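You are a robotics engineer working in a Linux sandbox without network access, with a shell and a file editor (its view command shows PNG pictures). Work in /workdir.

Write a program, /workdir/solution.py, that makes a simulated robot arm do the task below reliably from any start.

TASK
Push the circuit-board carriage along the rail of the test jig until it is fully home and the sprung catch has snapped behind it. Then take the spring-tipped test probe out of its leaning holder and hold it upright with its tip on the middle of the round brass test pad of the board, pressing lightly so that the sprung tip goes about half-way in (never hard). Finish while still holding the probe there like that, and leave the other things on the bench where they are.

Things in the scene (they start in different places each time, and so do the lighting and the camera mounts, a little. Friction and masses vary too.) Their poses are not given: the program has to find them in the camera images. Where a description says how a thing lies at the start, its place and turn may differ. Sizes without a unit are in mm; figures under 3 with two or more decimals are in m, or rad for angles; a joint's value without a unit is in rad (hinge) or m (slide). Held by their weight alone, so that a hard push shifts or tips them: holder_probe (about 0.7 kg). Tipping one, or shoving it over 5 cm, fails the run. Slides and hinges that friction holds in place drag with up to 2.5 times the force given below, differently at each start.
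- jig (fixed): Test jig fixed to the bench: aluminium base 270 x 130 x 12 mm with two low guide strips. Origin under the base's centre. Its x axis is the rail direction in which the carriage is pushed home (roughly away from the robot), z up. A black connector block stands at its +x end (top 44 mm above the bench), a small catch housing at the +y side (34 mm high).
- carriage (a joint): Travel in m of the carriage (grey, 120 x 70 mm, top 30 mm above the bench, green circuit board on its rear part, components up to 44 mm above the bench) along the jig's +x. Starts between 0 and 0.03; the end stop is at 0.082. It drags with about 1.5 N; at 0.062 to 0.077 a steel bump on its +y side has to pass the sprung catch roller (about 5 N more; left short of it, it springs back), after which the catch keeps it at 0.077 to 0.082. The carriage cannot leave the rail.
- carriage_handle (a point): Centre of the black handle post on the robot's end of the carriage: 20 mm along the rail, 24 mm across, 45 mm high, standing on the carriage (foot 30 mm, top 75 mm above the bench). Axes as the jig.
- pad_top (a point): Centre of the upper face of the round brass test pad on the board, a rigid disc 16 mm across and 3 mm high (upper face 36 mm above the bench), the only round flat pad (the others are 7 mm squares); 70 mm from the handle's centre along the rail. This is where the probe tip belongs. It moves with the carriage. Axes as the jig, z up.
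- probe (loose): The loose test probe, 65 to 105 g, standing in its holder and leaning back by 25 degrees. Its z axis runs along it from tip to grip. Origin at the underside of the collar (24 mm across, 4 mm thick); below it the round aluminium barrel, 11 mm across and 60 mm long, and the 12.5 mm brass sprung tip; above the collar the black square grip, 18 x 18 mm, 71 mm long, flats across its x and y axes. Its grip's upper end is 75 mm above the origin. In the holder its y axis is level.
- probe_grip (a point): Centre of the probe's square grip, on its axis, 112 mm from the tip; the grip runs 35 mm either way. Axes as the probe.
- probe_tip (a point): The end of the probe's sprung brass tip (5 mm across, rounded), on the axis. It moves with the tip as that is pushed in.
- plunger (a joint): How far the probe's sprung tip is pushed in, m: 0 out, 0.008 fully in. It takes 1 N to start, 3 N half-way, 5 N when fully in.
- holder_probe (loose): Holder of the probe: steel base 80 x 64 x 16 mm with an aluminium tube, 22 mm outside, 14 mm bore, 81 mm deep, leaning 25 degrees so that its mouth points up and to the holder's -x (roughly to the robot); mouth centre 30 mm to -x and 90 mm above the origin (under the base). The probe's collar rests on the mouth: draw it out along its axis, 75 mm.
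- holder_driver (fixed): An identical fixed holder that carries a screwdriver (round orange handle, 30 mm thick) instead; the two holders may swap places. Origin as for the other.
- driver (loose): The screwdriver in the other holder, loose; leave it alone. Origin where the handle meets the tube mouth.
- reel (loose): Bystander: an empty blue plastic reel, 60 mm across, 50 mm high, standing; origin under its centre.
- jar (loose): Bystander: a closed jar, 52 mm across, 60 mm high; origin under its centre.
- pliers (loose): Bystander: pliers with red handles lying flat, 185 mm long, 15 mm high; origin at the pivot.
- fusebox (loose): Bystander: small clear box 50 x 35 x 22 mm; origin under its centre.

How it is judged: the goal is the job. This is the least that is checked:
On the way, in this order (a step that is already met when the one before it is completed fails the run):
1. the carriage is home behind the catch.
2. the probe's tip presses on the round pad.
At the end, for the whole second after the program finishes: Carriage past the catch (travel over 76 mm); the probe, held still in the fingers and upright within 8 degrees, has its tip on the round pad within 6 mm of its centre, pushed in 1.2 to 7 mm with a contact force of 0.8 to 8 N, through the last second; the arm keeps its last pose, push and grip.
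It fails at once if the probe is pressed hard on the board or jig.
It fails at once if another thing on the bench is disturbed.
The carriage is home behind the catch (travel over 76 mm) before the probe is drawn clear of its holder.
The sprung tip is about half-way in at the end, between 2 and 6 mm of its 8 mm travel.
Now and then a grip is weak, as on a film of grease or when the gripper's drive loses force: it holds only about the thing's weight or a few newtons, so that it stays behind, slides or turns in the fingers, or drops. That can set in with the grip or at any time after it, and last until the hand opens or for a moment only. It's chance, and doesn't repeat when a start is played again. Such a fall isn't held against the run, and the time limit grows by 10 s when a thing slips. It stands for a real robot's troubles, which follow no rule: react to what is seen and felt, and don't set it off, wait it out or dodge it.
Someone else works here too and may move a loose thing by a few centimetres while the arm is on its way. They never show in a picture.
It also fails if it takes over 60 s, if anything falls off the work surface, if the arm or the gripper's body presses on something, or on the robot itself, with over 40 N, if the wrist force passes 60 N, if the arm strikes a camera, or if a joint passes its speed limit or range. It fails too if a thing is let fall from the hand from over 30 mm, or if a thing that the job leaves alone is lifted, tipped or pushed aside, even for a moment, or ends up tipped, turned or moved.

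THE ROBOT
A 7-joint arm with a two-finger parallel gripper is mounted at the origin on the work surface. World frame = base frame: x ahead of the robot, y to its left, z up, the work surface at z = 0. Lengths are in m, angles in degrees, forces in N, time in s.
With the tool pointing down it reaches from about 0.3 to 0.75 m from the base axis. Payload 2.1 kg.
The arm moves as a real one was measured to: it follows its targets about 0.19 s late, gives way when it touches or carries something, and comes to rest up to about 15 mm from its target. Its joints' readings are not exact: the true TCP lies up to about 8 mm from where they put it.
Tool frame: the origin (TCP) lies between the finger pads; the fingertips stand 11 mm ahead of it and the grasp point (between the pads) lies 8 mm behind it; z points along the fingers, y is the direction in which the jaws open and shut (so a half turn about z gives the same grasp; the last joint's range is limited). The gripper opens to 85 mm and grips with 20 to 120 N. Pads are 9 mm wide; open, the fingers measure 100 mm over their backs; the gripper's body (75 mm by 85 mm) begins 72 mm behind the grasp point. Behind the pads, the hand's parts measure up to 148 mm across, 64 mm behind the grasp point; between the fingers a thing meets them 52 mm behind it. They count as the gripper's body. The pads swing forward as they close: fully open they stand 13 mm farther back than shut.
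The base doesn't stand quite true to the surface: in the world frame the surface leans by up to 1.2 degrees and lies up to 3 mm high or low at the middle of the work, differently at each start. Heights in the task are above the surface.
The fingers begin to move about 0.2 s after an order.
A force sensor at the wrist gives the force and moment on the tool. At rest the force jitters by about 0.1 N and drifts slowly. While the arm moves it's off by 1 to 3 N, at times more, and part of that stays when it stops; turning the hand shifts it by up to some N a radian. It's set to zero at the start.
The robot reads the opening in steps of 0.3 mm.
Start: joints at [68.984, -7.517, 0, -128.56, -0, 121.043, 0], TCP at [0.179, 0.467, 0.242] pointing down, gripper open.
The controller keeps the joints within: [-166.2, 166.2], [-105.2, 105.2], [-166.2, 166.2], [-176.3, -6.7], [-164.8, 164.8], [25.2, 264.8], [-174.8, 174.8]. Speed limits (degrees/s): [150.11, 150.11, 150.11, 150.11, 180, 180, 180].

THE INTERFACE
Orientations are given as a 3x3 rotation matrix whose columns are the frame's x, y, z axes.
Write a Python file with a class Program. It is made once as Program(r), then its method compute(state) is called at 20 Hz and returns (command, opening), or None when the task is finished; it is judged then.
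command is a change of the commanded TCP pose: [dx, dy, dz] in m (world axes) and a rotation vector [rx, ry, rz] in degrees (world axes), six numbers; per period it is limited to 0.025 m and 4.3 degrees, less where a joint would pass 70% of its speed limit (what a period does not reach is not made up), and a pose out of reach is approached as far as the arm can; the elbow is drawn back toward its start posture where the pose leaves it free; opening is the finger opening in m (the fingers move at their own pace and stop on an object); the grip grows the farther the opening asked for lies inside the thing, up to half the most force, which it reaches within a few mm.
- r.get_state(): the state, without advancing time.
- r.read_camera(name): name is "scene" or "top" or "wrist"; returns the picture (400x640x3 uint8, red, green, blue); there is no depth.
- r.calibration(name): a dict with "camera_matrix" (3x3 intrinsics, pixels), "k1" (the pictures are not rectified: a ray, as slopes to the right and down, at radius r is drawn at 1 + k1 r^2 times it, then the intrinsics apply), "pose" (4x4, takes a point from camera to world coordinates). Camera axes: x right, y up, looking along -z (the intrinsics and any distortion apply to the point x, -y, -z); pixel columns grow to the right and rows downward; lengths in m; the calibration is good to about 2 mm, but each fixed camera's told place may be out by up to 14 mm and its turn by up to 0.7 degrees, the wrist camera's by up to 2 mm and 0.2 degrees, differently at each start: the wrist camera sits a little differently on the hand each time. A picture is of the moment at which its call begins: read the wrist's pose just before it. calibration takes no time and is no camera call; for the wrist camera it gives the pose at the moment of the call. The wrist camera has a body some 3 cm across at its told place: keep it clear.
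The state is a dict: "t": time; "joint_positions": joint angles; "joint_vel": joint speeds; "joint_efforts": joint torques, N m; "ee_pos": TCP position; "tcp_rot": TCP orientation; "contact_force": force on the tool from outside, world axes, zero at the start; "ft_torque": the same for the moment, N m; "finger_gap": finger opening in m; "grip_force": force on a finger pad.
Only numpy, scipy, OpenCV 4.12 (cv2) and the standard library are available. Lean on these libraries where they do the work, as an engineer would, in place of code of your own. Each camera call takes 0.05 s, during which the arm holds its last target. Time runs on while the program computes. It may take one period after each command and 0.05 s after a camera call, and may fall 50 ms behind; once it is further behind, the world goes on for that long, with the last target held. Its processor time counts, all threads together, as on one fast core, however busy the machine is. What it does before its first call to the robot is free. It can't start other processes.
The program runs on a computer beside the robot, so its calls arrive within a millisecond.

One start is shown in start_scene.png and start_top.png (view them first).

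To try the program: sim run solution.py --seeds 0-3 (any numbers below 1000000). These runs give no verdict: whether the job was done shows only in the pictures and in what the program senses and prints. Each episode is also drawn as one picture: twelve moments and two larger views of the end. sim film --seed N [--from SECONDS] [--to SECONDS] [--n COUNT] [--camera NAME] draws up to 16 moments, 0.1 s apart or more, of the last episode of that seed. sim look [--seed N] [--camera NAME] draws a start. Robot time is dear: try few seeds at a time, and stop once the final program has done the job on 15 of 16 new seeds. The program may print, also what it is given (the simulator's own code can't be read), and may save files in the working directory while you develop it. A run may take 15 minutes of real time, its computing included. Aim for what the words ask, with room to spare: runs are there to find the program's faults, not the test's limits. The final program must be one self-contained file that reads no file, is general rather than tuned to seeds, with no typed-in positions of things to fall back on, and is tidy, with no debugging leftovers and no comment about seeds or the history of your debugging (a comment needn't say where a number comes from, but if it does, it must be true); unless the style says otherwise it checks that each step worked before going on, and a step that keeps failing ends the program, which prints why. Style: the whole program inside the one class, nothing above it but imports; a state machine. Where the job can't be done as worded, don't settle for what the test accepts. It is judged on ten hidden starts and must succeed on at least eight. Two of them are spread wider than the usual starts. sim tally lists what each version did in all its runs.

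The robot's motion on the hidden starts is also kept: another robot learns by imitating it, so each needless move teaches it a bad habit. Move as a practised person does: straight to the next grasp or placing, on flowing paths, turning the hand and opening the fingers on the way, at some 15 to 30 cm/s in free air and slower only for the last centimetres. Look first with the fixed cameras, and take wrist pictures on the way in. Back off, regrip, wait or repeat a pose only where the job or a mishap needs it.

View /workdir/start_scene.png

View /workdir/start_top.png

```bash
cd /workdir; ls -la; sim --help; sim run --help; sim look --help; sim film --help; nproc; python3 -c "import cv2,scipy,sys;print(cv2.__version__,scipy.__version__,sys.version)"; pip list 2>/dev/null
```

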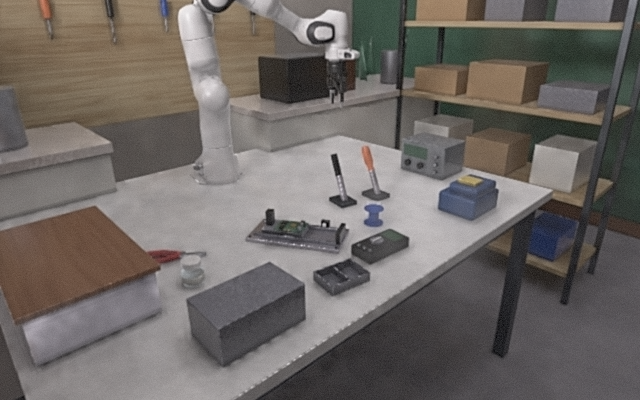

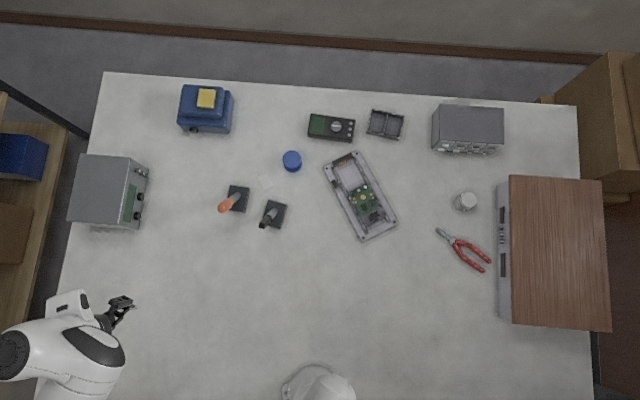

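```text
total 692
drwxr-xr-x  3 agent agent   4096 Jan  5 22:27 .
drwxr-xr-x 23 root  root    4096 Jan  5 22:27 ..
drwxr-xr-x  2 agent agent   4096 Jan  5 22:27 pics
-rw-r--r--  1 agent agent 385000 Jan  1  1970 start_scene.png
-rw-r--r--  1 agent agent 311214 Jan  1  1970 start_top.png
usage: sim [-h] {run,look,film,tally} ...

positional arguments:
  {run,look,film,tally}

options:
  -h, --help            show this help message and exit
usage: sim run [-h] [--seeds SEEDS] [--film] program

positional arguments:
  program

options:
  -h, --help     show this help message and exit
  --seeds SEEDS
  --film
usage: sim look [-h] [--seed SEED] [--camera CAMERA]

options:
  -h, --help       show this help message and exit
  --seed SEED
  --camera CAMERA
usage: sim film [-h] [--seed SEED] [--from START] [--to STOP] [--n N]
                [--camera CAMERA]

options:
  -h, --help       show this help message and exit
  --seed SEED
  --from START
  --to STOP
  --n N
  --camera CAMERA
4
4.12.0 1.16.1 3.13.15 (main, Aug  5 2026, 12:25:43) [GCC 15.3.0]
```

```bash
cd /workdir; ls pics; time sim look --seed 1; sim look --seed 1 --camera wrist; sim look --seed 2 --camera top; ls -la pics; sim tally
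```

```text
picture: /workdir/pics/look_1.png
picture: /workdir/pics/look_2.png
picture: /workdir/pics/look_3.png
total 1000
drwxr-xr-x 2 agent agent   4096 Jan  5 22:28 .
drwxr-xr-x 3 agent agent   4096 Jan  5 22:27 ..
-rw-r--r-- 1 agent agent 392951 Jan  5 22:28 look_1.png
-rw-r--r-- 1 agent agent 296958 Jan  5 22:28 look_2.png
-rw-r--r-- 1 agent agent 320451 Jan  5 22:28 look_3.png
no runs yet

real	0m2.334s
user	0m0.017s
sys	0m0.008s
```

View /workdir/pics/look_1.png

View /workdir/pics/look_2.png

View /workdir/pics/look_3.png

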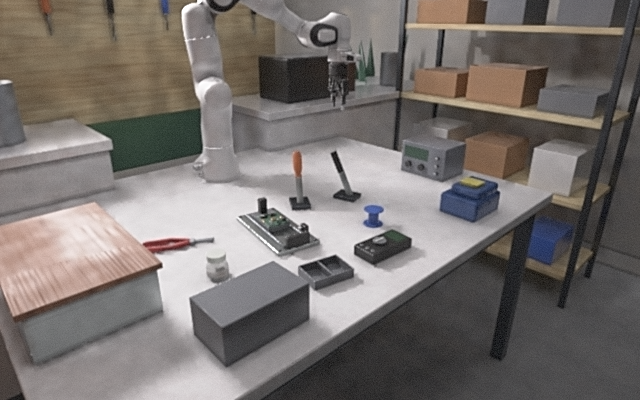

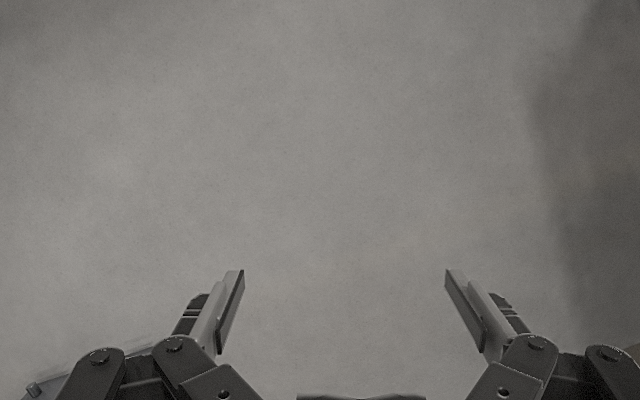

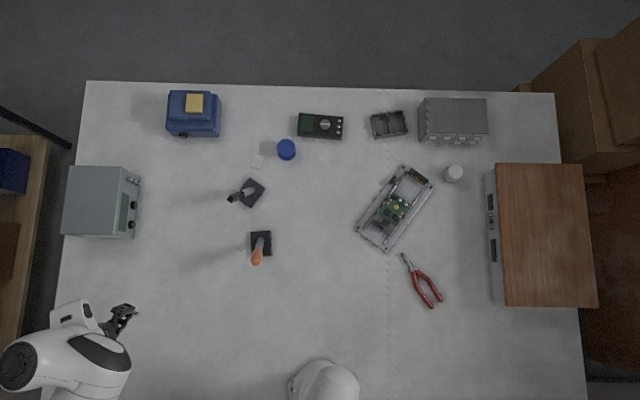

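```bash
cd /workdir; mkdir -p dev data; cat > dev/cap.py <<'E'
import numpy as np, pickle, time, os
class Program:
    def __init__(s, r):
        s.r=r
    def compute(s, st):
        d={'state':st}
        for n in ('scene','top','wrist'):
            d[n]=(s.r.calibration(n), s.r.read_camera(n))
        fn='/workdir/data/start_%d.pkl'%int(d['top'][1].astype(int).sum())
        pickle.dump(d,open(fn,'wb'))
        print(fn)
        if 0:pass
        np.set_printoptions(precision=4,suppress=True)
        print(st); print({n:d[n][0] for n in ('scene','top','wrist')})
        return None
E
time sim run dev/cap.py --seeds 0-1; ls data pics
```

```text
seed 0: ran (1.45 s)
  peaks (forces smoothed over 0.04 s; joint_speed as a share of its limit): {'wrist_N': 0.03, 'joint_speed': 0.0}
  printed:
    /workdir/data/start_84841609.pkl
    {'t': 0.0, 'joint_positions': array([  68.984 ,   -7.5458,    0.0003, -128.6022,   -0.    ,  121.0344,
              0.0003]), 'joint_vel': array([-0.0964, -0.0428, -0.0905,  0.0136,  0.0398,  0.1638,  0.0246]), 'joint_efforts': array([ -0.125 , -26.7673,  -0.2442,  23.0954,   0.6743,   2.3821,
             0.0395]), 'ee_pos': array([0.1792, 0.4665, 0.2422]), 'tcp_rot': array([[ 0.3586,  0.9335, -0.0001],
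           [ 0.9335, -0.3586, -0.0004],
           [-0.0004,  0.    , -1.    ]]), 'contact_force': array([0., 0., 0.]), 'ft_torque': array([-0.0016, -0.001 , -0.0024]), 'grip_force': 0.0, 'finger_gap': 0.085324}
    {'scene': {'camera_matrix': array([[433.2959,   0.    , 321.4237],
           [  0.    , 433.2959, 191.3758],
           [  0.    ,   0.    ,   1.    ]]), 'k1': -0.030607542451016805, 'pose': array([[ 0.6765, -0.2888,  0.6775,  1.422 ],
           [ 0.7364,  0.2504, -0.6285, -0.7948],
           [ 0.0119,  0.9241,  0.382 ,  0.6051],
           [ 0.    ,  0.    ,  0.    ,  1.    ]])}, 'top': {'camera_matrix': array([[389.9724,   0.    , 320.174 ],
           [  0.    , 389.9724, 195.0358],
           [  0.    ,   0.    ,   1.    ]]), 'k1': 0.01698299390738785, 'pose': array([[-0.013 ,  0.9822, -0.1876,  0.344 ],
           [-0.9999, -0.0146, -0.0074, -0.0042],
           [-0.01  ,  0.1874,  0.9822,  1.2256],
           [ 0.    ,  0.    ,  0.    ,  1.    ]])}, 'wrist': {'camera_matrix': array([[413.5729,   0.    , 324.0172],
           [  0.    , 413.5729, 197.4977],
           [  0.    ,   0.    ,   1.    ]]), 'k1': -0.07762612616198912, 'pose': array([[-0.9334, -0.3431, -0.1049,  0.1577],
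           [ 0.3588, -0.8925, -0.2734,  0.3852],
           [ 0.0002, -0.2928,  0.9562,  0.404 ],
           [ 0.    ,  0.    ,  0.    ,  1.    ]])}}
seed 1: ran (1.45 s)
  peaks (forces smoothed over 0.04 s; joint_speed as a share of its limit): {'wrist_N': 0.04, 'joint_speed': 0.0}
  printed:
    /workdir/data/start_82524425.pkl
    {'t': 0.0, 'joint_positions': array([  68.9841,   -7.5444,    0.    , -128.601 ,    0.    ,  121.0351,
             -0.0001]), 'joint_vel': array([-0.0779, -0.047 ,  0.09  ,  0.0482,  0.0452,  0.0839,  0.0588]), 'joint_efforts': array([ -0.4205, -26.2963,  -0.574 ,  23.2402,   0.6831,   2.4213,
             0.0388]), 'ee_pos': array([0.1792, 0.4665, 0.2422]), 'tcp_rot': array([[ 0.3586,  0.9335, -0.0001],
           [ 0.9335, -0.3586, -0.0004],
           [-0.0004, -0.    , -1.    ]]), 'contact_force': array([0., 0., 0.]), 'ft_torque': array([ 0.0023, -0.0053,  0.0016]), 'grip_force': 0.0, 'finger_gap': 0.085324}
    {'scene': {'camera_matrix': array([[433.2959,   0.    , 321.4237],
           [  0.    , 433.2959, 191.3758],
           [  0.    ,   0.    ,   1.    ]]), 'k1': -0.030607542451016805, 'pose': array([[ 0.683 , -0.2601,  0.6825,  1.4373],
           [ 0.7304,  0.2437, -0.638 , -0.8065],
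           [-0.0004,  0.9343,  0.3565,  0.5518],
           [ 0.    ,  0.    ,  0.    ,  1.    ]])}, 'top': {'camera_matrix': array([[389.9724,   0.    , 320.174 ],
           [  0.    , 389.9724, 195.0358],
           [  0.    ,   0.    ,   1.    ]]), 'k1': 0.01698299390738785, 'pose': array([[-0.0419,  0.9827, -0.1804,  0.3367],
           [-0.999 , -0.0434, -0.0048,  0.0244],
           [-0.0126,  0.1801,  0.9836,  1.2412],
           [ 0.    ,  0.    ,  0.    ,  1.    ]])}, 'wrist': {'camera_matrix': array([[413.5729,   0.    , 324.0172],
           [  0.    , 413.5729, 197.4977],
           [  0.    ,   0.    ,   1.    ]]), 'k1': -0.07762612616198912, 'pose': array([[-0.9334, -0.3431, -0.1049,  0.1577],
           [ 0.3588, -0.8925, -0.2734,  0.3852],
           [ 0.0002, -0.2928,  0.9562,  0.404 ],
           [ 0.    ,  0.    ,  0.    ,  1.    ]])}}
2 run
data:
start_82524425.pkl
start_84841609.pkl

pics:
look_1.png
look_2.png
look_3.png

real	0m4.292s
user	0m0.017s
sys	0m0.008s
```

```bash
cd /workdir; sed -i '/print(st)/d' dev/cap.py; mv data/start_84841609.pkl data/s0.pkl; mv data/start_82524425.pkl data/s1.pkl; sim run dev/cap.py --seeds 2-23 > /tmp/o.txt; tail -3 /tmp/o.txt; python3 - <<'E'
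import re,os
t=open('/tmp/o.txt').read()
for s,f in re.findall(r'seed (\d+):.*?(/workdir/data/start_\d+.pkl)',t,re.S): os.rename(f,'/workdir/data/s%s.pkl'%s)
E
cat > dev/lib.py <<'E'
import numpy as np, cv2, pickle
np.set_printoptions(precision=4,suppress=True,linewidth=160)
def proj(c,P):
    P=np.asarray(P,float); T=c['pose']; q=(P-T[:3,3])@T[:3,:3]
    x=q[...,0]/-q[...,2]; y=q[...,1]/q[...,2]
    f=1+c['k1']*(x*x+y*y); K=c['camera_matrix']
    return np.stack([K[0,0]*x*f+K[0,2],K[1,1]*y*f+K[1,2]],-1)
def ortho(c,im,z,x0=.25,x1=.85,y0=-.45,y1=.45,res=.0015):
    X,Y=np.meshgrid(np.arange(x1,x0,-res),np.arange(y1,y0,-res),indexing='ij')
    uv=proj(c,np.stack([X,Y,0*X+z],-1)).astype(np.float32)
    return cv2.remap(im,uv[...,0],uv[...,1],cv2.INTER_CUBIC)
def load(s): return pickle.load(open('/workdir/data/s%d.pkl'%s,'rb'))
def tile(ims,n):
    ims=list(ims)
    while len(ims)%n: ims.append(ims[0]*0)
    return np.vstack([np.hstack(ims[i:i+n]) for i in range(0,len(ims),n)])
def save(f,im): cv2.imwrite(f,im[...,::-1])
E
cd dev; python3 -c "
from lib import *
save('/tmp/a.png',tile([ortho(*load(s)['top'],0.01,res=.002) for s in range(24)],4))
save('/tmp/b.png',tile([cv2.resize(load(s)['scene'][1][120:290,160:460],None,fx=1.5,fy=1.5,interpolation=cv2.INTER_CUBIC) for s in range(24)],4))
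d=load(0);st=d['state'];T=np.eye(4);T[:3,:3]=st['tcp_rot'];T[:3,3]=st['ee_pos'];print(np.linalg.inv(T)@d['wrist'][0]['pose'])
"
```

View /tmp/a.png

View /tmp/b.png

```text
  printed:
    /workdir/data/start_80294463.pkl
22 run
[[ 0.0002 -0.9561 -0.2932 -0.0836]
 [-1.     -0.0002  0.0001  0.0091]
 [-0.0002  0.2932 -0.9561 -0.1618]
 [ 0.      0.      0.      1.    ]]
```

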